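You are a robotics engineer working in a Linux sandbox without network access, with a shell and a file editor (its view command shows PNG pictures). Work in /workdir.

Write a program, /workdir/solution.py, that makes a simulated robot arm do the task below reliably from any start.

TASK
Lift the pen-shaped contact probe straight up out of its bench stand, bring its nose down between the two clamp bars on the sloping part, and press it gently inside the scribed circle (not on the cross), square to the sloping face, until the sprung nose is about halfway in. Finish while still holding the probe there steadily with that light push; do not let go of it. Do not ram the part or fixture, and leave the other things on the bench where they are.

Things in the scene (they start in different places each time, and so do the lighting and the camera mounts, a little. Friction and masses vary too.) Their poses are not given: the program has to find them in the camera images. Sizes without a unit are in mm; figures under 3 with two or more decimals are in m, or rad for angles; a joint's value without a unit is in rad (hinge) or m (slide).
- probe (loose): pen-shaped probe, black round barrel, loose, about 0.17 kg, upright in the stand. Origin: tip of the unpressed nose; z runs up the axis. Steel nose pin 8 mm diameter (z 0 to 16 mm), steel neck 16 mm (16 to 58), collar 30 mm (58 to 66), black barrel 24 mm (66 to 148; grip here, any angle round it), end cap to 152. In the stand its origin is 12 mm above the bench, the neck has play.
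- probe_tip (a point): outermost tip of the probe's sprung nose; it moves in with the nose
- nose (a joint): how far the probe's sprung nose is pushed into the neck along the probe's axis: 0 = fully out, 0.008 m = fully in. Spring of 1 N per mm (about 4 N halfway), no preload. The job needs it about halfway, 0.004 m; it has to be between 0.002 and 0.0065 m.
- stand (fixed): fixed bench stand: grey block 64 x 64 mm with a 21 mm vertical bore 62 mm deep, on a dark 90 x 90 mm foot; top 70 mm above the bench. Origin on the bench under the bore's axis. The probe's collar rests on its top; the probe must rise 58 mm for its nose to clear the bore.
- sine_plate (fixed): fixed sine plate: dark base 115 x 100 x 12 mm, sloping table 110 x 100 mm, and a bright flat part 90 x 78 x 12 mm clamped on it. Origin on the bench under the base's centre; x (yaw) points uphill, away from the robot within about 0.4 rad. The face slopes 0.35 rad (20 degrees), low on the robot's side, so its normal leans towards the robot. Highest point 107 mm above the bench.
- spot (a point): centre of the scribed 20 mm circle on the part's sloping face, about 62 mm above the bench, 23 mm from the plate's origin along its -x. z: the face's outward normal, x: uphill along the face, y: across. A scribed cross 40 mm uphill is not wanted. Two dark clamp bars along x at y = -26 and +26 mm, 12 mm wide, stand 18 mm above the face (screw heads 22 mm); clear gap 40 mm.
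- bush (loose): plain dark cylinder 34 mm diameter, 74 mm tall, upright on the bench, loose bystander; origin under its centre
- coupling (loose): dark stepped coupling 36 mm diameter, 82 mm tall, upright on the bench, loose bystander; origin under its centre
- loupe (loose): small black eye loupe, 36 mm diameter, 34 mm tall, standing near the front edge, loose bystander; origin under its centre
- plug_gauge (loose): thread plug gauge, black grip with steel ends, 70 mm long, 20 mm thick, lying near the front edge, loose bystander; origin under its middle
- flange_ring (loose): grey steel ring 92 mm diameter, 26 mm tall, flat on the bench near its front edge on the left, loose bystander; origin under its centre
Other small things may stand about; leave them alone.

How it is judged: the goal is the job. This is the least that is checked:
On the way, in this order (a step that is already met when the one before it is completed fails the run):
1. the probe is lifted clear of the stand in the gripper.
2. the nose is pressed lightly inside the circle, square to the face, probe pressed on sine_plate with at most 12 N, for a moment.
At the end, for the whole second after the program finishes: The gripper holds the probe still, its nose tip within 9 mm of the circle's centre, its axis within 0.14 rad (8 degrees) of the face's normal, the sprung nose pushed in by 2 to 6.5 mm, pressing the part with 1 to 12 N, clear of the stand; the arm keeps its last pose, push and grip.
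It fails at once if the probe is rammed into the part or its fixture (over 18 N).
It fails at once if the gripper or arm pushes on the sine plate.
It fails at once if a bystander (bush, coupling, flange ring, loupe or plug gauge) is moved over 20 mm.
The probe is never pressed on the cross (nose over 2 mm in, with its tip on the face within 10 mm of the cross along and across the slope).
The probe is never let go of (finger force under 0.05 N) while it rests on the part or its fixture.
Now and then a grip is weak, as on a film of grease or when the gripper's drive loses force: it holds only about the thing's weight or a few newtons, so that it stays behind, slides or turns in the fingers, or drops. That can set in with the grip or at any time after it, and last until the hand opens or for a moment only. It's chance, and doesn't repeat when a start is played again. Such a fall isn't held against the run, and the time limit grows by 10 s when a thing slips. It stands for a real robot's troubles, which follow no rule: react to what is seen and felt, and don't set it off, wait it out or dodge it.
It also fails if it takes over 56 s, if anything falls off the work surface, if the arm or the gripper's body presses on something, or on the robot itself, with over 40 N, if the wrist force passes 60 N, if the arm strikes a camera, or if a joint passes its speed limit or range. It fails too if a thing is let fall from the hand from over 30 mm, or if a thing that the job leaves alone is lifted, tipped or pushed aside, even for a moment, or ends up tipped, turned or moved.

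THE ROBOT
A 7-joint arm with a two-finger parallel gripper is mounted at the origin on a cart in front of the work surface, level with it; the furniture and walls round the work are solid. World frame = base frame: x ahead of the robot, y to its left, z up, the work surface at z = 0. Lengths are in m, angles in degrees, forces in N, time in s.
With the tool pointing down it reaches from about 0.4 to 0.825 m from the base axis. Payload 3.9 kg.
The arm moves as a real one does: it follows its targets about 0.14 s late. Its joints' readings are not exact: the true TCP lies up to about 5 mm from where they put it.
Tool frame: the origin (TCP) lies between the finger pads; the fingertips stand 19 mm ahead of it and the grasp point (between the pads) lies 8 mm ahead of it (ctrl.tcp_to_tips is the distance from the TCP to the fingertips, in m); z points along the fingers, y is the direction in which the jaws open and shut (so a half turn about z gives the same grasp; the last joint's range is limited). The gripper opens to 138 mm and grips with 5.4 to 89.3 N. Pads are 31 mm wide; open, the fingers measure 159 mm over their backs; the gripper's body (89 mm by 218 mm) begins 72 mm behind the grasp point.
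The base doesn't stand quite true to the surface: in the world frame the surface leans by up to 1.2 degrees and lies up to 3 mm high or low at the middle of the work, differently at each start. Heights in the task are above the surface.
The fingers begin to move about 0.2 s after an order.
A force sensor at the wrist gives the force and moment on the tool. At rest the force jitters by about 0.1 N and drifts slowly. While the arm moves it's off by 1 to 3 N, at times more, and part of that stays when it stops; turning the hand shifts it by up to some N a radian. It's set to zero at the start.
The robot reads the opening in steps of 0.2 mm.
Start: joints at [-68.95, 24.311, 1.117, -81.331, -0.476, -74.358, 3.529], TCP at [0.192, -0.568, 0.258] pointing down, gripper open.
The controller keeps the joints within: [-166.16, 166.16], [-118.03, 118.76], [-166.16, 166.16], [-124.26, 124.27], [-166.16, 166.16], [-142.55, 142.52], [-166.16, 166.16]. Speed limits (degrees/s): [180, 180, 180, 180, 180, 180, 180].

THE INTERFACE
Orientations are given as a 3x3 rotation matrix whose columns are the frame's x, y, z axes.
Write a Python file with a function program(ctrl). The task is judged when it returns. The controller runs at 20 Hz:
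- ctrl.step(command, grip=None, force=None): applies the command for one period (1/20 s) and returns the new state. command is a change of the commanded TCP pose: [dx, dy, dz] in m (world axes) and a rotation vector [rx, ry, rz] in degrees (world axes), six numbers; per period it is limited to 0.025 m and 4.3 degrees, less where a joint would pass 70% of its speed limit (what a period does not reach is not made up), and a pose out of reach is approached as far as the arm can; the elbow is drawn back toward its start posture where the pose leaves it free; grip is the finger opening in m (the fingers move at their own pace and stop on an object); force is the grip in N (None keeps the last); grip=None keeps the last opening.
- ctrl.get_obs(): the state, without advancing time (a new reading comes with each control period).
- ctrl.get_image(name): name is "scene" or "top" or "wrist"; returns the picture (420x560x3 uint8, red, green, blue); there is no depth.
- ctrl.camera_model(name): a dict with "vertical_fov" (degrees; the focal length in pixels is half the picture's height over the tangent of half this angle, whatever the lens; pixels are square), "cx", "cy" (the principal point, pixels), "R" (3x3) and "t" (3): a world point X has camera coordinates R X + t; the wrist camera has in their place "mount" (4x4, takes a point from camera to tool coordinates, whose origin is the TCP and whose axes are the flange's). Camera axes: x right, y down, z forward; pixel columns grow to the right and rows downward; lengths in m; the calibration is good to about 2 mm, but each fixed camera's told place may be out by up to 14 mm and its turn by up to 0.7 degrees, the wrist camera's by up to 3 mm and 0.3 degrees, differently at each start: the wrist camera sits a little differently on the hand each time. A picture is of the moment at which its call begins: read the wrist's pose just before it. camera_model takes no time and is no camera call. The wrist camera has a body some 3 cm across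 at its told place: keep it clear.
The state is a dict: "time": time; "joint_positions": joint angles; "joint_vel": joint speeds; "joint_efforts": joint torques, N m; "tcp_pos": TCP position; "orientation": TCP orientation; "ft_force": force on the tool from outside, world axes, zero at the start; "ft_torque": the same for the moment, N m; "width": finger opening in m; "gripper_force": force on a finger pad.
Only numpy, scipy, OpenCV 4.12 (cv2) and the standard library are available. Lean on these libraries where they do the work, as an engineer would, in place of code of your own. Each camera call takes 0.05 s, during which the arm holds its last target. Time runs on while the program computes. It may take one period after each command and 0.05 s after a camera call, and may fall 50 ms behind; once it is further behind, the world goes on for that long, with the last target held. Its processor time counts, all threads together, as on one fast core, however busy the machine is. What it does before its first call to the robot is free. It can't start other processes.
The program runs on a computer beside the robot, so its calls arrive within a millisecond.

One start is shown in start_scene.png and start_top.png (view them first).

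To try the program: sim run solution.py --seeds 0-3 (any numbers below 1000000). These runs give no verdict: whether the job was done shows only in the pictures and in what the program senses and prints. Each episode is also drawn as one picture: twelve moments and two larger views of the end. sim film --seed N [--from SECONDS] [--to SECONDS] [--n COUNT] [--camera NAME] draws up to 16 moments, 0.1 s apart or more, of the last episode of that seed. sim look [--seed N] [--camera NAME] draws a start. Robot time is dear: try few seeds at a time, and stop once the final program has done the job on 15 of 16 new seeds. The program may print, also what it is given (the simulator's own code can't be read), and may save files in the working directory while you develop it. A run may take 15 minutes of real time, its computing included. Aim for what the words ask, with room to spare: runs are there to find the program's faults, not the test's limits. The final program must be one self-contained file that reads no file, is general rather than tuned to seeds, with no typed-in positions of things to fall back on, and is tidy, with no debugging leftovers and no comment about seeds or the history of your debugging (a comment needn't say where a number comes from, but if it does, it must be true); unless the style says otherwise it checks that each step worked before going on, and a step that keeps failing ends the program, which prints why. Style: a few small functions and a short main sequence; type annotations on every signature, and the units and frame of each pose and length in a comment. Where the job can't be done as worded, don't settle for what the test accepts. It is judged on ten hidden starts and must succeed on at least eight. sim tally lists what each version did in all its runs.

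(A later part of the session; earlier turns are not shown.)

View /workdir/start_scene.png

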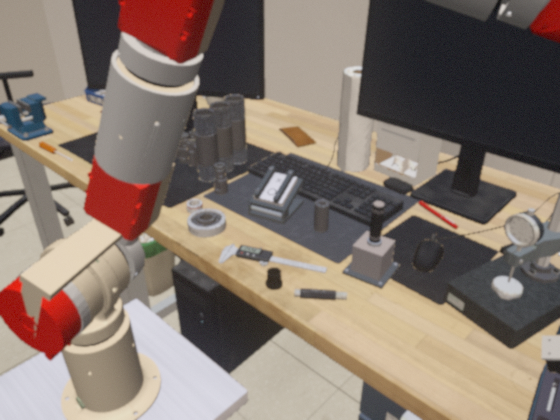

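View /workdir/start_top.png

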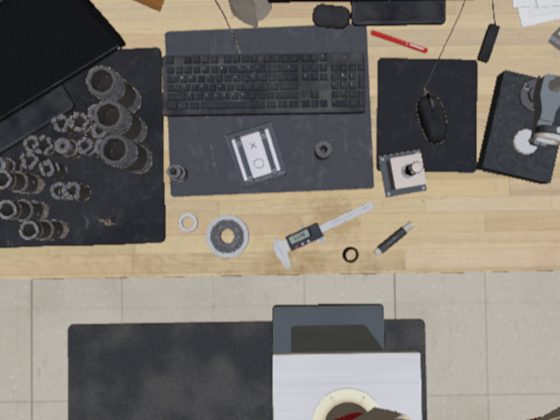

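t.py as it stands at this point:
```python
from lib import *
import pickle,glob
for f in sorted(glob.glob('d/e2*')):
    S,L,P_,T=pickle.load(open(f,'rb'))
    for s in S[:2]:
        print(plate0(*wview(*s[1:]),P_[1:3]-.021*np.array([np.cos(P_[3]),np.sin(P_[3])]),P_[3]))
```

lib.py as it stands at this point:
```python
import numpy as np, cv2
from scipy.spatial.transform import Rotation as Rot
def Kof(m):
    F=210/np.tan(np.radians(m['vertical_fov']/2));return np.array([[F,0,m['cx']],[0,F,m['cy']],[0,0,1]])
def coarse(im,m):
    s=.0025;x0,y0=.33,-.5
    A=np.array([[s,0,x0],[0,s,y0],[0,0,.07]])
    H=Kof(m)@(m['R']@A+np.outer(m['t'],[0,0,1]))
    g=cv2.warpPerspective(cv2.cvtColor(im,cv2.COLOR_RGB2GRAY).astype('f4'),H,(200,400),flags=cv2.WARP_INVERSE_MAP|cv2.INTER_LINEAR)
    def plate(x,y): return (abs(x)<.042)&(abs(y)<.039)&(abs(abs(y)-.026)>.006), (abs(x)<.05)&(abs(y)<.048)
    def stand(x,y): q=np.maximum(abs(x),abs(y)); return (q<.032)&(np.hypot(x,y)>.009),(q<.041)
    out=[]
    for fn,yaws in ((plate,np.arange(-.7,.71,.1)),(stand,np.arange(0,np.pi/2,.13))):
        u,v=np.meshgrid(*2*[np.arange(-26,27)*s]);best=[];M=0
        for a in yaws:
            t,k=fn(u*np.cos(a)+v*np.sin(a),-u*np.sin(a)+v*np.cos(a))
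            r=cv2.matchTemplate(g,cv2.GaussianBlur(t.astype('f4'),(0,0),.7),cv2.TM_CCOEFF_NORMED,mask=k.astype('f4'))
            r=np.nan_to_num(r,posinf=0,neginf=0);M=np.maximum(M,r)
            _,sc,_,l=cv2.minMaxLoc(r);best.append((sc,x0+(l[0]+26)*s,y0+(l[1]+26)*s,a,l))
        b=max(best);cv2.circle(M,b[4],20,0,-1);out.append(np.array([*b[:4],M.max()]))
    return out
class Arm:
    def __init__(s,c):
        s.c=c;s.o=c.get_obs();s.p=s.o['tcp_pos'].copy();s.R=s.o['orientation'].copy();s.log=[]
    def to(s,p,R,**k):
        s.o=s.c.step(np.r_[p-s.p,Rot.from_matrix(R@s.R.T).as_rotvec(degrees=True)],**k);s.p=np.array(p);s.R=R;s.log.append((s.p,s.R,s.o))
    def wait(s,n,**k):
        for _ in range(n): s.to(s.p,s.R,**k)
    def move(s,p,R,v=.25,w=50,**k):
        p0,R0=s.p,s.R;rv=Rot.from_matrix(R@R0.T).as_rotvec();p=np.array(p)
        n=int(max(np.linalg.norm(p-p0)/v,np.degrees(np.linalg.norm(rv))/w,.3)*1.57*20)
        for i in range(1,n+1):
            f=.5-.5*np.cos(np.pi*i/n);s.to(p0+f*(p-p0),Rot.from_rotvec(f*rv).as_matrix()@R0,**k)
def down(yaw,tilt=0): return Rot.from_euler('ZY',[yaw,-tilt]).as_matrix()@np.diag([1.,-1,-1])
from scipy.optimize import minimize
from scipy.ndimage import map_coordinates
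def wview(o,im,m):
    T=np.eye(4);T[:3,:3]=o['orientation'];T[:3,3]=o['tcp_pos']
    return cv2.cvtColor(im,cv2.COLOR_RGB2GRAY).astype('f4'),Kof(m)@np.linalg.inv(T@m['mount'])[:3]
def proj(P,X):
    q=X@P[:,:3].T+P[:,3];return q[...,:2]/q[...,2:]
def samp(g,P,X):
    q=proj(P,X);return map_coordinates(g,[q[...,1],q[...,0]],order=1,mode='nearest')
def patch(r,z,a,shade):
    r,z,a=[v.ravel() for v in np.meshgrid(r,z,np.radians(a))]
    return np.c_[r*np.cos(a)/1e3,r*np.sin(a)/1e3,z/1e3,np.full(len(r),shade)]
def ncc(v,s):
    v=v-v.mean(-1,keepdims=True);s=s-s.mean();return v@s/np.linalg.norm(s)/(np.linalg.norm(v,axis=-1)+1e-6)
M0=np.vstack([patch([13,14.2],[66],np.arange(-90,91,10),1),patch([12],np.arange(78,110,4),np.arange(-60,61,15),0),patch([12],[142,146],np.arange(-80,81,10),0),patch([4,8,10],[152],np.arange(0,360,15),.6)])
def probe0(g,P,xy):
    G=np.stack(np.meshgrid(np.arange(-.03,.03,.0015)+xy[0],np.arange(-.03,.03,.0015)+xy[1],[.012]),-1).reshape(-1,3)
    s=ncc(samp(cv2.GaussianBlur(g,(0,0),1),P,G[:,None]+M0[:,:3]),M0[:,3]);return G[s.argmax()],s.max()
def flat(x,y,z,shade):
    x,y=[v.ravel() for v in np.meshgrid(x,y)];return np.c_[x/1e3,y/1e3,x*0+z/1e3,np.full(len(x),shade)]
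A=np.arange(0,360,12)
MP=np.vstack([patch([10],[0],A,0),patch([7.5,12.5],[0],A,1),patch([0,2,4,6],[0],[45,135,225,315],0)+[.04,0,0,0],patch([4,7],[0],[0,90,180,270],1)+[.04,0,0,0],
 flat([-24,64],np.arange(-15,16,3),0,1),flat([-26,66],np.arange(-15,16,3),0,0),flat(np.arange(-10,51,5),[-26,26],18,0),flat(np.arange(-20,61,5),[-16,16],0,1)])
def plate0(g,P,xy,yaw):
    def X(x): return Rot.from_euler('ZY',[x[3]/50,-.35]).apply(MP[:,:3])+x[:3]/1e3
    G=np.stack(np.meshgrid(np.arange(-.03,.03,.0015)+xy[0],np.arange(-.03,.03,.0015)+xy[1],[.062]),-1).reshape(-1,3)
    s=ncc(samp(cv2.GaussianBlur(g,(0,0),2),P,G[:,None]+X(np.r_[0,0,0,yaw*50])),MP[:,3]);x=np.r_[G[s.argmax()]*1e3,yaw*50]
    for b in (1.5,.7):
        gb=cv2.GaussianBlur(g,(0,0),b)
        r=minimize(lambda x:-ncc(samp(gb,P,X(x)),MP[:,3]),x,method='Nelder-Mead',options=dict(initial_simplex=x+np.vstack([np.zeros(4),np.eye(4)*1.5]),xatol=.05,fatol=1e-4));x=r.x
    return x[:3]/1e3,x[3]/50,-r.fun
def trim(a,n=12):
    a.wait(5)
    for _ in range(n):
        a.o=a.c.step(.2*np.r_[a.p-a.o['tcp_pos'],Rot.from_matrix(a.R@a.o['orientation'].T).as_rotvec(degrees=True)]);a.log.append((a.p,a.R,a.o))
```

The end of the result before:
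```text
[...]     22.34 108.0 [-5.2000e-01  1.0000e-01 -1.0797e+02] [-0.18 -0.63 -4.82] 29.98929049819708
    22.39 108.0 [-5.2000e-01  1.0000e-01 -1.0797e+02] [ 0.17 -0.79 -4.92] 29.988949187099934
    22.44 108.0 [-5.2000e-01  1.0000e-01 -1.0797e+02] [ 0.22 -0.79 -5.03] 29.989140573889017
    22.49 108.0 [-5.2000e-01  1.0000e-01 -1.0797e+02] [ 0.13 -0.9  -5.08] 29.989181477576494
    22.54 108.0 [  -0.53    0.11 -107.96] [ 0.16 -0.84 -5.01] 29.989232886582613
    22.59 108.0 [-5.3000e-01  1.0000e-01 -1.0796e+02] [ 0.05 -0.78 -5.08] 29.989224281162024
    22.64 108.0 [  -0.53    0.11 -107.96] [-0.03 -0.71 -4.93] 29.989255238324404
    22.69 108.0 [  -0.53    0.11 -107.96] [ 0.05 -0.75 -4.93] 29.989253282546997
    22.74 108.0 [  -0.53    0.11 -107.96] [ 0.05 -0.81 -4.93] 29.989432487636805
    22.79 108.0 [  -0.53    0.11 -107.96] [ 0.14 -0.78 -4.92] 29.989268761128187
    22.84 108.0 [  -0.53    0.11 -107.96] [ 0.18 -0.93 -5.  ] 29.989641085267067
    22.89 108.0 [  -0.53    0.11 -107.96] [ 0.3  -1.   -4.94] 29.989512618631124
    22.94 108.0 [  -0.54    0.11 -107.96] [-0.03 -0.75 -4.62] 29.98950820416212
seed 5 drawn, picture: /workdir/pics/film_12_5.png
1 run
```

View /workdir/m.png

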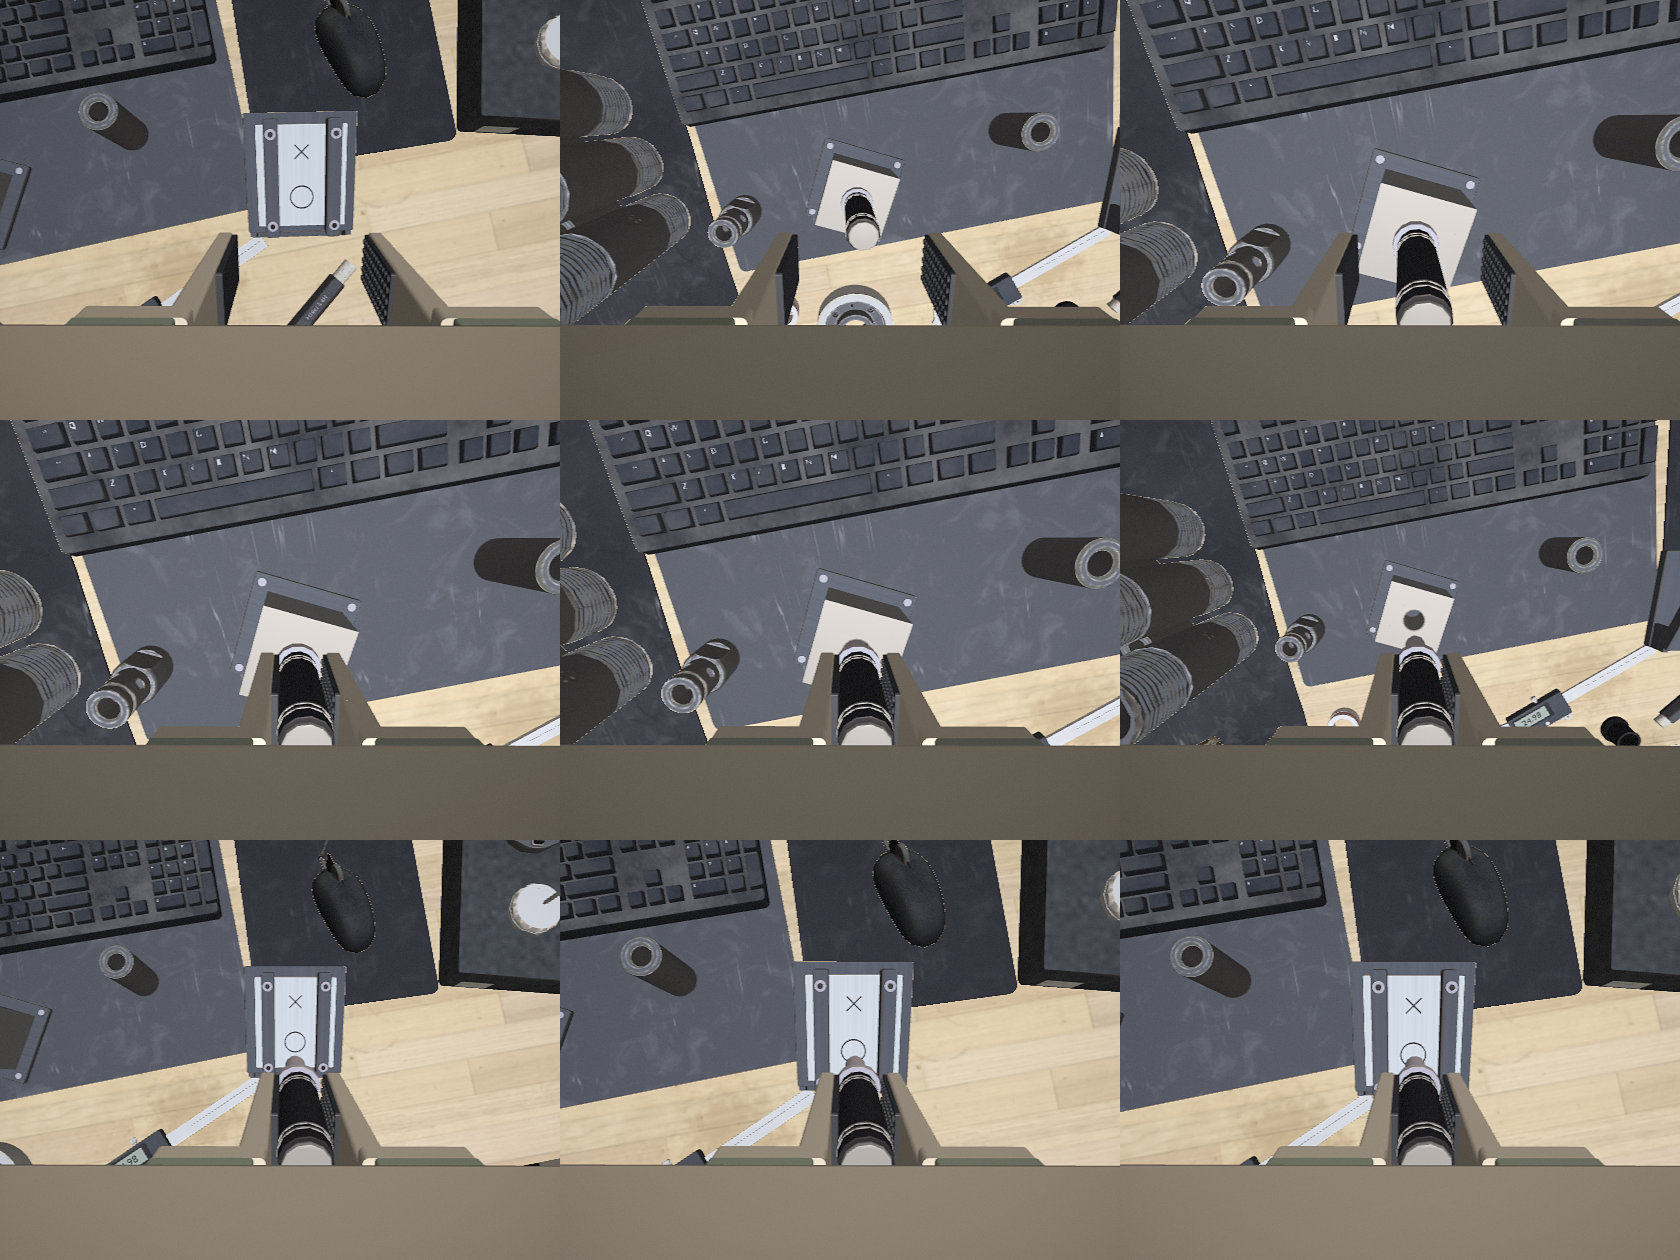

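```bash
cd /workdir; cat > solution.py <<'E'
"""Take the contact probe out of its stand and hold it pressed, lightly and square, in the circle.

Lengths are in m, angles in rad and forces in N unless a comment says otherwise.
A pose is a 4x4 matrix that takes points from a thing's own frame to the world frame or, where
it is called `held`, to the tool frame.
"""
from typing import Any, Callable, NamedTuple, Optional, Sequence

import cv2
import numpy as np
from numpy.typing import ArrayLike
from scipy.ndimage import map_coordinates
from scipy.optimize import minimize
from scipy.spatial.transform import Rotation

PERIOD = 0.05            # s
SLOPE = 0.35             # of the part's face
SPOT_HEIGHT = 0.062      # circle's centre above the bench
SPOT_OFFSET = 0.023      # circle's centre downhill of the plate's origin
STAND_TOP = 0.070        # above the bench
SEATED_TIP = 0.012       # probe's tip above the bench when it is in the stand
GRASP_Z = 0.098          # where the pads go, along the probe from its tip
GRASP_AHEAD = 0.008      # grasp point ahead of the TCP, along the tool's z
GRASP_LEAN = 0.10        # hand against probe; keeps the elbow off its limit at a near plate
CARRY_TIP = 0.16         # probe's tip above the bench in transit
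TRAVEL_Z = 0.27          # empty hand's TCP above the bench in transit
OPENING = 0.06           # of the fingers round the barrel
BARREL = 0.024           # diameter
GRIP, HARD_GRIP = 40.0, 80.0
PUSH = 4.0               # puts the nose halfway in
NOSE_RATE = 1000.0       # N/m
STANDOFF = 0.010         # tip above the face, along its normal, where the press begins
VISIBLE_ROWS = 318       # the hand hides the wrist picture below about this row
MIN_MATCH = 0.68         # correlation at which a thing counts as seen
TRIES = 4


class Failure(Exception):
    """The job cannot go on."""


class Setback(Exception):
    """This try has gone wrong, but a fresh grip may cure it."""


# ---------------------------------------------------------------- poses

def pose(xyz: ArrayLike = (0, 0, 0), yaw: float = 0.0, pitch: float = 0.0) -> np.ndarray:
    """Frame at xyz, turned by yaw about z and then by pitch about its own y."""
    out = np.eye(4)
    out[:3, :3] = Rotation.from_euler("ZY", [yaw, pitch]).as_matrix()
    out[:3, 3] = xyz
    return out


def along(frame: np.ndarray, distance: float) -> np.ndarray:
    """The frame shifted along its own z."""
    return frame @ pose((0, 0, distance))


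def offset(start: np.ndarray, end: np.ndarray) -> np.ndarray:
    """Shift and rotation vector from one pose to another, in the axes of their common frame."""
    turn = Rotation.from_matrix(end[:3, :3] @ start[:3, :3].T).as_rotvec()
    return np.r_[end[:3, 3] - start[:3, 3], turn]


def shifted(start: np.ndarray, change: np.ndarray) -> np.ndarray:
    """The pose that lies at the given offset() from start."""
    out = pose(start[:3, 3] + change[:3])
    out[:3, :3] = Rotation.from_rotvec(change[3:]).as_matrix() @ start[:3, :3]
    return out


def angle_between(a: np.ndarray, b: np.ndarray) -> float:
    """Angle between the z axes of two poses."""
    return float(np.arccos(np.clip(a[:3, 2] @ b[:3, 2], -1, 1)))


FLIP = np.diag([1.0, -1.0, -1.0, 1.0])   # half turn about x: z up <-> z along the fingers
# The probe in the tool frame as the grasp is planned.
PLANNED_HOLD = along(pose((0, 0, GRASP_AHEAD)) @ FLIP @ pose(pitch=-GRASP_LEAN), -GRASP_Z)


# ---------------------------------------------------------------- arm

class Arm:
    """Smooth motion of the TCP. `goal` is the world pose at which it is wanted now."""

    def __init__(self, ctrl: Any) -> None:
        self.ctrl = ctrl
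        self.obs = ctrl.get_obs()
        self.goal = self.tcp()

    def tcp(self) -> np.ndarray:
        """World pose of the TCP as the joints report it."""
        out = pose(self.obs["tcp_pos"])
        out[:3, :3] = self.obs["orientation"]
        return out

    def step(self, change: np.ndarray, **fingers: float) -> None:
        """Change the commanded pose by an offset() in world axes, for one period."""
        self.obs = self.ctrl.step(np.r_[change[:3], np.degrees(change[3:])], **fingers)

    def wait(self, seconds: float, **fingers: float) -> np.ndarray:
        """Hold the commanded pose; returns the mean wrist force (world axes)."""
        forces = []
        for _ in range(round(seconds / PERIOD)):
            self.step(np.zeros(6), **fingers)
            forces.append(self.obs["ft_force"])
        return np.mean(forces, axis=0)

    def move(self, goal: np.ndarray, speed: float = 0.25,
             stop: Optional[Callable[[], bool]] = None) -> bool:
        """Go straight to a world pose at a mean speed in m/s; False if stop() cut it short."""
        change = offset(self.goal, goal)
        seconds = max(np.linalg.norm(change[:3]) / speed, np.linalg.norm(change[3:]) / 0.6, 0.5)
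        progress = (1 - np.cos(np.linspace(0, np.pi, int(seconds / PERIOD) + 1))) / 2
        for share in np.diff(progress):
            self.step(share * change)
            self.goal = shifted(self.goal, share * change)
            if stop and stop():
                return False
        return True

    def settle(self) -> None:
        """Come to rest, and trim the command until the reported pose is at the goal."""
        self.wait(0.3)
        for _ in range(30):
            error = offset(self.tcp(), self.goal)
            if np.linalg.norm(error[:3]) < 0.0008 and np.linalg.norm(error[3:]) < 0.005:
                break
            self.step(0.15 * error)
        self.wait(0.15)
        miss = np.linalg.norm(offset(self.tcp(), self.goal)[:3])
        if miss > 0.005:
            raise Failure(f"the arm stays {miss * 1000:.0f} mm from where it is wanted")

    def bump_guard(self, limit: float) -> Callable[[], bool]:
        """A test for the wrist force having changed by more than limit from now."""
        rest = self.wait(0.1)
        return lambda: bool(np.linalg.norm(self.obs["ft_force"] - rest) > limit)

    def has_probe(self) -> bool:
        return abs(self.obs["width"] - BARREL) < 0.004


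# ---------------------------------------------------------------- vision

class View(NamedTuple):
    grey: np.ndarray         # picture
    projection: np.ndarray   # 3x4, from world points to homogeneous pixels
    tcp: np.ndarray          # world pose of the TCP when it was taken


def look(arm: Arm, camera: str) -> View:
    model = arm.ctrl.camera_model(camera)
    arm.obs = arm.ctrl.get_obs()
    grey = cv2.cvtColor(arm.ctrl.get_image(camera), cv2.COLOR_RGB2GRAY).astype(np.float32)
    focal = grey.shape[0] / 2 / np.tan(np.radians(model["vertical_fov"]) / 2)
    lens = np.array([[focal, 0, model["cx"]], [0, focal, model["cy"]], [0, 0, 1]])
    if "mount" in model:
        to_camera = np.linalg.inv(arm.tcp() @ model["mount"])[:3]
    else:
        to_camera = np.c_[model["R"], model["t"]]
    return View(grey, lens @ to_camera, arm.tcp())


def plate_pattern(x: np.ndarray, y: np.ndarray) -> tuple[np.ndarray, np.ndarray]:
    """The part from above, in the plate's frame: where it is bright, and where that is known."""
    part = (abs(x) < 0.042) & (abs(y) < 0.039)
    return part & (abs(abs(y) - 0.026) > 0.006), (abs(x) < 0.050) & (abs(y) < 0.048)


def stand_pattern(x: np.ndarray, y: np.ndarray) -> tuple[np.ndarray, np.ndarray]:
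    """The stand from above, in its own frame: where it is bright, and where that is known."""
    square = np.maximum(abs(x), abs(y))
    return (square < 0.032) & (np.hypot(x, y) > 0.009), square < 0.041


def survey(view: View, name: str, pattern: Callable, yaws: np.ndarray) -> tuple[np.ndarray, float]:
    """Rough world (x, y) and yaw of a pattern, sought all over the bench within reach."""
    cell, corner, half = 0.0025, np.array([0.33, -0.50]), 26   # map of the plane z = STAND_TOP
    to_world = np.array([[cell, 0, corner[0]], [0, cell, corner[1]], [0, 0, STAND_TOP], [0, 0, 1]])
    bench = cv2.warpPerspective(view.grey, view.projection @ to_world, (200, 400),
                                flags=cv2.WARP_INVERSE_MAP | cv2.INTER_LINEAR)
    x, y = np.meshgrid(*2 * [cell * np.arange(-half, half + 1)])
    matches = []
    for yaw in yaws:
        c, s = np.cos(yaw), np.sin(yaw)
        bright, known = np.float32(pattern(c * x + s * y, c * y - s * x))
        scores = cv2.matchTemplate(bench, cv2.GaussianBlur(bright, (0, 0), 0.7),
                                   cv2.TM_CCOEFF_NORMED, mask=known)
        _, score, _, place = cv2.minMaxLoc(np.nan_to_num(scores, posinf=0, neginf=0))
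        matches.append((score, place, yaw))
    score, place, yaw = max(matches)
    if score < 0.62:
        raise Failure(f"the {name} is not to be seen from above (match {score:.2f})")
    return corner + cell * (np.array(place) + half), yaw


def arcs(radii: ArrayLike, heights: ArrayLike, angles: ArrayLike, shade: float,
         centre_x: float = 0.0) -> np.ndarray:
    """Model rows (x, y, z in m; brightness 0..1) on arcs about z, given in mm and degrees."""
    r, z, a = (v.ravel() for v in np.meshgrid(radii, heights, np.radians(angles)))
    return np.c_[np.c_[centre_x + r * np.cos(a), r * np.sin(a), z] / 1000, np.full(len(r), shade)]


def lattice(xs: ArrayLike, ys: ArrayLike, height: float, shade: float) -> np.ndarray:
    """Model rows (x, y, z in m; brightness 0..1) on a level grid, given in mm."""
    x, y, z = (v.ravel() for v in np.meshgrid(xs, ys, [height]))
    return np.c_[np.c_[x, y, z] / 1000, np.full(len(x), shade)]


ROUND, FRONT, GAP = np.arange(0, 360, 12), np.arange(-72, 73, 12), np.arange(-15, 16, 3)
# The part, in the spot's frame.
PART = np.vstack([
    arcs(10, 0, ROUND, 0), arcs([7.5, 12.5], 0, ROUND, 1),                       # circle
    arcs([0, 2, 4, 6], 0, [45, 135, 225, 315], 0, centre_x=40),                  # cross
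    arcs([4, 7], 0, [0, 90, 180, 270], 1, centre_x=40),
    lattice([-24, 64], GAP, 0, 1), lattice([-26, 66], GAP, 0, 0),                # face's ends
    lattice(np.arange(-20, 61, 5), [-16, 16], 0, 1),
    lattice(np.arange(-10, 51, 5), [-26, 26], 18, 0)])                           # clamp bars
PART_BEYOND_PROBE = PART[PART[:, 0] > 0.002]
# The probe's side that faces +x, in the probe's frame moved up to the grasp height.
PROBE = np.vstack([
    arcs([13, 14.2], 66, FRONT, 1), arcs(15, 61, FRONT[2:-2], 0.45),             # collar
    arcs(12, [74, 77.5, 134.5, 138], FRONT, 0.55),                               # bright rings
    arcs(12, [70, 82, 86, 100, 115, 127, 131, 142, 146], FRONT, 0),              # barrel
    arcs([6, 9.3], 152, ROUND[::2], 0.8)]) - [0, 0, GRASP_Z, 0]                  # end cap
GRID = np.array([0.0015, 0.0015, 0.003, 0.05, 0.04])   # search steps: x, y, z, yaw, pitch


def correlate(grey: np.ndarray, projection: np.ndarray, model: np.ndarray,
              trials: np.ndarray) -> np.ndarray:
    """How well the model's shades match the picture for each trial (x, y, z, yaw, pitch)."""
    turns = projection[:, :3] @ Rotation.from_euler("ZY", trials[:, 3:]).as_matrix()
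    shifts = trials[:, :3] @ projection[:, :3].T + projection[:, 3]
    u, v, w = (turns @ model[:, :3].T + shifts[:, :, None]).transpose(1, 0, 2)
    visible = v / w < VISIBLE_ROWS
    count = visible.sum(axis=1, keepdims=True) + 1e-9
    seen = map_coordinates(grey, [v / w, u / w], order=1, mode="nearest")
    a, b = (visible * (s - (visible * s).sum(axis=1, keepdims=True) / count)
            for s in (seen, model[:, 3]))
    score = (a * b).sum(axis=1) / np.sqrt((a * a).sum(axis=1) * (b * b).sum(axis=1) + 1e-9)
    return score * np.minimum(1, count[:, 0] / (0.7 * len(model)))


def fit(view: View, model: np.ndarray, frame: np.ndarray,
        span: Sequence[float]) -> tuple[np.ndarray, float]:
    """World pose of the model in a wrist view, and its match. It is sought within +-span
    (x, y, z, yaw, pitch) of the world pose `frame`; what has no span is kept fixed."""
    projection, free = view.projection @ frame, np.array(span) > 0
    axes = [step * np.arange(-n, n + 1) for step, n in zip(GRID, np.floor(span / GRID + 1e-6))]
    trials = np.stack(np.meshgrid(*axes), axis=-1).reshape(-1, 5)
    soft, sharp = (cv2.GaussianBlur(view.grey, (0, 0), sigma) for sigma in (1.5, 0.7))
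    best = trials[correlate(soft, projection, model, trials).argmax()]
    basis = np.diag(GRID)[free]
    simplex = np.vstack([np.zeros(len(basis)), 0.7 * np.eye(len(basis))])
    for grey in (soft, sharp):
        result = minimize(lambda p: -correlate(grey, projection, model, (best + p @ basis)[None])[0],
                          simplex[0], method="Nelder-Mead",
                          options={"initial_simplex": simplex, "xatol": 0.03, "fatol": 1e-3})
        best = best + result.x @ basis
    return frame @ pose(best[:3], best[3], best[4]), -result.fun


def see_held_probe(arm: Arm, view: View, held: np.ndarray) -> np.ndarray:
    """The probe's pose in the tool frame, sought near `held` and then all along the pads."""
    if not arm.has_probe():
        raise Setback("the probe is no longer between the fingers")
    searches = [(along(held, GRASP_Z), (0.003, 0.003, 0.003, 0, 0.04), 0.8),
                (along(PLANNED_HOLD, GRASP_Z - 0.018), (0.012, 0.0015, 0.039, 0, 0.32), MIN_MATCH)]
    for start, span, needed in searches:
        found, score = fit(view, PROBE, view.tcp @ start, span)
        if score > needed:
            return along(np.linalg.inv(view.tcp) @ found, -GRASP_Z)
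    raise Failure(f"the probe cannot be made out in the fingers (match {score:.2f})")


def has_slipped(before: np.ndarray, after: np.ndarray) -> bool:
    """Whether two tool-frame poses of the probe differ by more than the camera's scatter."""
    return np.linalg.norm(offset(before, after)[:3]) > 0.004 or angle_between(before, after) > 0.04


# ---------------------------------------------------------------- steps

def tool_for(probe: np.ndarray, held: np.ndarray) -> np.ndarray:
    """World pose of the TCP that puts the probe, held so, at a world pose."""
    return probe @ np.linalg.inv(held)


def at_height(frame: np.ndarray, z: float) -> np.ndarray:
    """The world pose moved straight up or down to z."""
    return pose((0, 0, z - frame[2, 3])) @ frame


def locate_spot(arm: Arm, plate_xy: np.ndarray, yaw: float) -> np.ndarray:
    """World pose of the circle's centre (z: the face's normal), from a close look."""
    spot = pose((*plate_xy, SPOT_HEIGHT), yaw) @ pose((-SPOT_OFFSET, 0, 0))
    slope = pose(pitch=-SLOPE)
    sloping = np.c_[PART[:, :3] @ slope[:3, :3].T, PART[:, 3]]
    lookout = tool_for(along(spot @ slope, 0.03), PLANNED_HOLD)
    arm.move(at_height(lookout, TRAVEL_Z), 0.3)
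    arm.move(lookout)
    arm.settle()
    for _ in range(TRIES):
        found, score = fit(look(arm, "wrist"), sloping, spot, (0.039, 0.039, 0.002, 0.05, 0))
        if score > MIN_MATCH:
            arm.move(at_height(lookout, TRAVEL_Z))
            return found @ slope
    raise Failure(f"the circle cannot be made out on the part (match {score:.2f})")


def locate_probe(arm: Arm, near: np.ndarray) -> np.ndarray:
    """World pose of the probe standing in its stand, near the given world pose."""
    arm.move(tool_for(along(near, 0.10), PLANNED_HOLD))
    arm.settle()
    for span in 2 * [(0.039, 0.039, 0.002, 0, 0)]:
        found, score = fit(look(arm, "wrist"), PROBE, along(near, GRASP_Z), span)
        if score > MIN_MATCH:
            return along(found, -GRASP_Z)
        arm.wait(0.5)
    raise Failure(f"the probe is not standing in its stand (match {score:.2f})")


def grasp(arm: Arm, probe: np.ndarray) -> np.ndarray:
    """Grip the probe that stands at a world pose; returns its pose in the tool frame."""
    arm.move(tool_for(along(probe, 0.07), PLANNED_HOLD))
    if not arm.move(tool_for(probe, PLANNED_HOLD), 0.08, arm.bump_guard(12.0)):
        raise Failure("the hand struck something on its way down round the probe")
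    arm.settle()
    for _ in range(30):
        arm.wait(PERIOD, grip=0.0, force=GRIP)
        if arm.obs["gripper_force"] > 0.9 * GRIP:
            break
    arm.wait(0.1)
    return see_held_probe(arm, look(arm, "wrist"), PLANNED_HOLD)


def lift(arm: Arm, held: np.ndarray) -> None:
    """Draw the probe straight up out of the bore, checking that it comes along."""
    for rise, speed in ((0.025, 0.05), (0.06, 0.08)):
        if arm.obs["gripper_force"] < 0.5 * GRIP:
            raise Setback("the fingers have lost their force")
        if not arm.move(pose((0, 0, rise)) @ arm.goal, speed, arm.bump_guard(15.0)):
            raise Setback("the probe jams in the bore")
        arm.wait(0.2)
        if has_slipped(held, see_held_probe(arm, look(arm, "wrist"), held)):
            raise Setback("the probe slid in the fingers as it was lifted")


def carry(arm: Arm, probe: np.ndarray, held: np.ndarray) -> np.ndarray:
    """Take the probe high over the bench to above a world pose; returns how it is held then."""
    tip_z = (arm.goal @ held)[2, 3]
    for goal in (pose((0, 0, max(0.0, CARRY_TIP - tip_z))) @ arm.goal,
                 tool_for(at_height(probe, CARRY_TIP), held)):
        arm.move(goal, 0.18, lambda: not arm.has_probe())
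    arm.wait(0.2)
    return see_held_probe(arm, look(arm, "wrist"), held)


def sight(arm: Arm, spot: np.ndarray, held: np.ndarray) -> tuple[np.ndarray, np.ndarray]:
    """From one picture: the probe's pose in the tool frame and in the spot's frame."""
    view = look(arm, "wrist")
    held = see_held_probe(arm, view, held)
    found, score = fit(view, PART_BEYOND_PROBE, spot, (0.0045, 0.0045, 0, 0, 0))
    if score < MIN_MATCH:
        raise Setback(f"the circle is not in sight beyond the probe (match {score:.2f})")
    return held, np.linalg.inv(found) @ view.tcp @ held


def aim(arm: Arm, spot: np.ndarray, held: np.ndarray) -> np.ndarray:
    """Bring the tip just above the circle, square to the face; returns how the probe is held."""
    arm.move(tool_for(along(spot, 0.04), held), 0.12)
    arm.wait(0.2)
    held = see_held_probe(arm, look(arm, "wrist"), held)
    for _ in range(TRIES):
        if not arm.move(tool_for(along(spot, STANDOFF), held), 0.035, arm.bump_guard(5.0)):
            raise Setback("the probe touched something above the face")
        arm.settle()
        held, probe = sight(arm, spot, held)
        if np.hypot(*probe[:2, 3]) < 0.003 and angle_between(probe, pose()) < 0.04:
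            return held
    raise Setback("the probe does not stay lined up with the circle")


def press(arm: Arm, normal: np.ndarray) -> bool:
    """Feed along -normal (world axes) until the push is PUSH; True if it then stays steady."""
    rest = arm.wait(0.4)
    start = touch = arm.tcp()[:3, 3]
    pushes = []
    for _ in range(100):
        pushes.append((arm.obs["ft_force"] - rest) @ normal)
        here = arm.tcp()[:3, 3]
        if pushes[-1] < 1.0:
            touch = here
        sliding = (touch - here) @ normal > PUSH / NOSE_RATE + 0.002
        if sliding or (start - here) @ normal > 3 * STANDOFF or not arm.has_probe():
            return False
        if abs(np.mean(pushes[-6:]) - PUSH) < 0.2:
            first, last = ((arm.wait(0.5) - rest) @ normal for _ in range(2))
            print(f"pushing with {last:.1f} N")
            return abs(last - PUSH) < 0.7 and abs(last - first) < 0.3
        feed = np.r_[-normal * 0.11 * (PUSH - pushes[-1]) / NOSE_RATE, 0, 0, 0]
        arm.step(feed)
        arm.goal = shifted(arm.goal, feed)
    return False


def press_in_circle(arm: Arm, spot: np.ndarray, held: np.ndarray) -> None:
    """Aim, press and check by eye; if it does not hold, grip harder and try once more."""
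    for _ in range(2):
        held = aim(arm, spot, held)
        steady = press(arm, spot[:3, 2])
        held, probe = sight(arm, spot, held)
        miss, tilt = np.hypot(*probe[:2, 3]), angle_between(probe, pose())
        print(f"tip {miss * 1000:.1f} mm from the centre, {np.degrees(tilt):.1f} degrees off square")
        if steady and miss < 0.005 and tilt < 0.07:
            return
        arm.wait(PERIOD, grip=0.0, force=HARD_GRIP)
        arm.move(pose(0.035 * spot[:3, 2]) @ arm.goal, 0.05)
    raise Setback("the probe does not stay put in the fingers under the push")


def put_back(arm: Arm, seat: np.ndarray, held: np.ndarray) -> None:
    """Lower the probe into the stand, where its world pose is `seat`."""
    arm.wait(0.2, grip=0.0, force=HARD_GRIP)
    held = see_held_probe(arm, look(arm, "wrist"), held)
    tip = (np.linalg.inv(seat) @ arm.tcp() @ held)[:3, 3]   # from its seated place
    bore_mouth = STAND_TOP - SEATED_TIP
    if np.hypot(*tip[:2]) > 0.02:
        held = carry(arm, seat, held)
    if np.hypot(*tip[:2]) > 0.02 or tip[2] > bore_mouth:
        arm.move(tool_for(along(seat, bore_mouth + 0.012), held), 0.1)
        arm.settle()
        held = see_held_probe(arm, look(arm, "wrist"), held)
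        arm.move(tool_for(along(seat, bore_mouth + 0.008), held))
    arm.move(tool_for(seat, held), 0.04, arm.bump_guard(7.0))
    arm.wait(0.2)
    held = see_held_probe(arm, look(arm, "wrist"), held)
    if (arm.tcp() @ held)[2, 3] - seat[2, 3] > 0.015:
        raise Failure("the probe will not go back into its stand")


def release(arm: Arm, seat: np.ndarray, held: np.ndarray) -> None:
    """Put the probe back if it is still in the hand, open the fingers and rise clear."""
    try:
        put_back(arm, seat, held)
    except Setback as lost:
        print(lost)
    arm.wait(0.6, grip=OPENING)
    arm.move(at_height(arm.goal, max(arm.goal[2, 3], tool_for(along(seat, 0.10), PLANNED_HOLD)[2, 3])))


def do_job(arm: Arm) -> None:
    arm.wait(0.1, grip=OPENING)
    overhead = look(arm, "top")
    plate_xy, yaw = survey(overhead, "sine plate", plate_pattern, np.arange(-0.7, 0.71, 0.1))
    stand_xy, _ = survey(overhead, "stand", stand_pattern, np.arange(0, np.pi / 2, 0.13))
    spot = locate_spot(arm, plate_xy, yaw)
    seat = locate_probe(arm, pose((*stand_xy, SEATED_TIP)))
    probe = seat
    for _ in range(TRIES):
        held = PLANNED_HOLD
        try:
            held = grasp(arm, probe)
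            lift(arm, held)
            held = carry(arm, along(spot, 0.10), held)
            press_in_circle(arm, spot, held)
            return
        except Setback as setback:
            print(f"{setback}: taking a fresh grip")
        release(arm, seat, held)
        probe = locate_probe(arm, seat)
    raise Failure(f"no success in {TRIES} grips")


def program(ctrl: Any) -> None:
    try:
        do_job(Arm(ctrl))
        print("done: the probe is held pressed in the circle")
    except Failure as failure:
        print(f"stopped: {failure}")
E
cat > t.py <<'E'
from solution import *
import solution as s_, pickle,glob,time
from lib import wview
np.set_printoptions(precision=2,suppress=True,linewidth=200)
def V(s):
    T=pose(s[1]['tcp_pos']);T[:3,:3]=s[1]['orientation'];return View(*wview(*s[1:]),T)
for f in sorted(glob.glob('d/e[23]*')):
    S,L,P_,T=pickle.load(open(f,'rb'));print(S[0][3]['mount'][:3,3])
    for s in S:
        v=V(s);t=time.process_time()
        if s[0].startswith('stand') or s[0]=='at':
            r,sc=fit(v,PROBE,pose((*T[1:3],.012+GRASP_Z)),(.039,.039,.002,0,0));print(s[0],along(r,-GRASP_Z)[:3,3]*1e3,sc,time.process_time()-t)
        elif s[0] in('grip','lift1','lift2','over','near','press'):
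          for st,span in [(along(PLANNED_HOLD,GRASP_Z),(.003,.003,.003,0,.04)),(along(PLANNED_HOLD, GRASP_Z - 0.018), (0.012, 0.0015, 0.039, 0, 0.32))]:
            t=time.process_time();r,sc=fit(v,PROBE,v.tcp@st,span);h=along(np.linalg.inv(v.tcp)@r,-GRASP_Z);print(s[0],h[:3,3]*1e3,np.degrees(h[0,2]),sc,time.process_time()-t)
          if s[0] in('near','press'):
            sp=pose([ 0.50005534,-0.11092121,0.05385081],-.1758,-.35);r,sc=fit(v,PART_BEYOND_PROBE,sp,(.0045,.0045,0,0,0));print('  ',(np.linalg.inv(r)@v.tcp@h)[:3,3]*1e3,sc,r[:3,3]*1e3)
E
python3 t.py
```

```text
[ 0.08 -0.01 -0.16]
stand_far [549.6  231.1  -23.58] 0.8442239018275337 0.28870788999999997
stand_near [551.4  231.85  -9.13] 0.8749544758888376 0.18400342100000033
stand_at [552.91 232.7    1.69] 0.9087780937418293 0.180016642
[ 0.08 -0.01 -0.16]
stand_far [564.68 -73.14  -2.13] 0.8238124025094872 0.15006584200000006
stand_near [565.47 -73.01   3.7 ] 0.8483957309744292 0.12870816499999993
stand_at [566.27 -73.     8.4 ] 0.8691900710954191 0.1331235839999998
[ 0.08 -0.01 -0.16]
stand [571.71 216.67   1.32] 0.805126290993267 0.15218604400000002
at [573.46 217.03  10.51] 0.8327507248055303 0.12714740099999977
grip [  6.74   5.04 193.27] -23.987972988815994 0.8022143394285234 0.18245417399999964
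grip [ -6.58   2.53 140.47] -4.933958838827827 0.9126582048669192 1.313444025
lift1 [ 10.37   0.9  101.68] -8.107045427087186 0.7144898533154752 0.052302830000000355
lift1 [ -4.23   1.75 121.15] -1.670152959609468 0.8892859865259938 0.6399039430000002
lift2 [ 10.24   0.86 102.36] -8.231759761894427 0.709208957416417 0.058839752999999995
lift2 [ -6.91   2.63 143.39] -5.426590653242971 0.9142716607486016 0.8692773420000002
over [ 10.02   0.88 101.85] -8.004448837694612 0.7356652454470387 0.058859272000000296
over [ -7.05   2.56 144.54] -5.67891832142096 0.9138467568264061 0.8037497059999996
near [  9.87   0.77 101.76] -7.921015948384269 0.7164589835675458 0.05978277100000007
near [ -7.58   2.66 145.55] -5.604237694819318 0.9117330161917259 0.7071829430000003
   [ -8.36  -2.72 -25.66] 0.8944361967632147 [ 500.26 -110.76   53.92]
press [ 10.19   1.12 101.5 ] -7.975838093257088 0.7107997372336742 0.061132076999999896
press [ -4.92   1.72 121.23] -1.3909332959009155 0.8961399764104411 0.6715641580000007
   [ -5.79  -2.26 -13.26] 0.8908886671743065 [ 500.26 -110.69   53.91]
```

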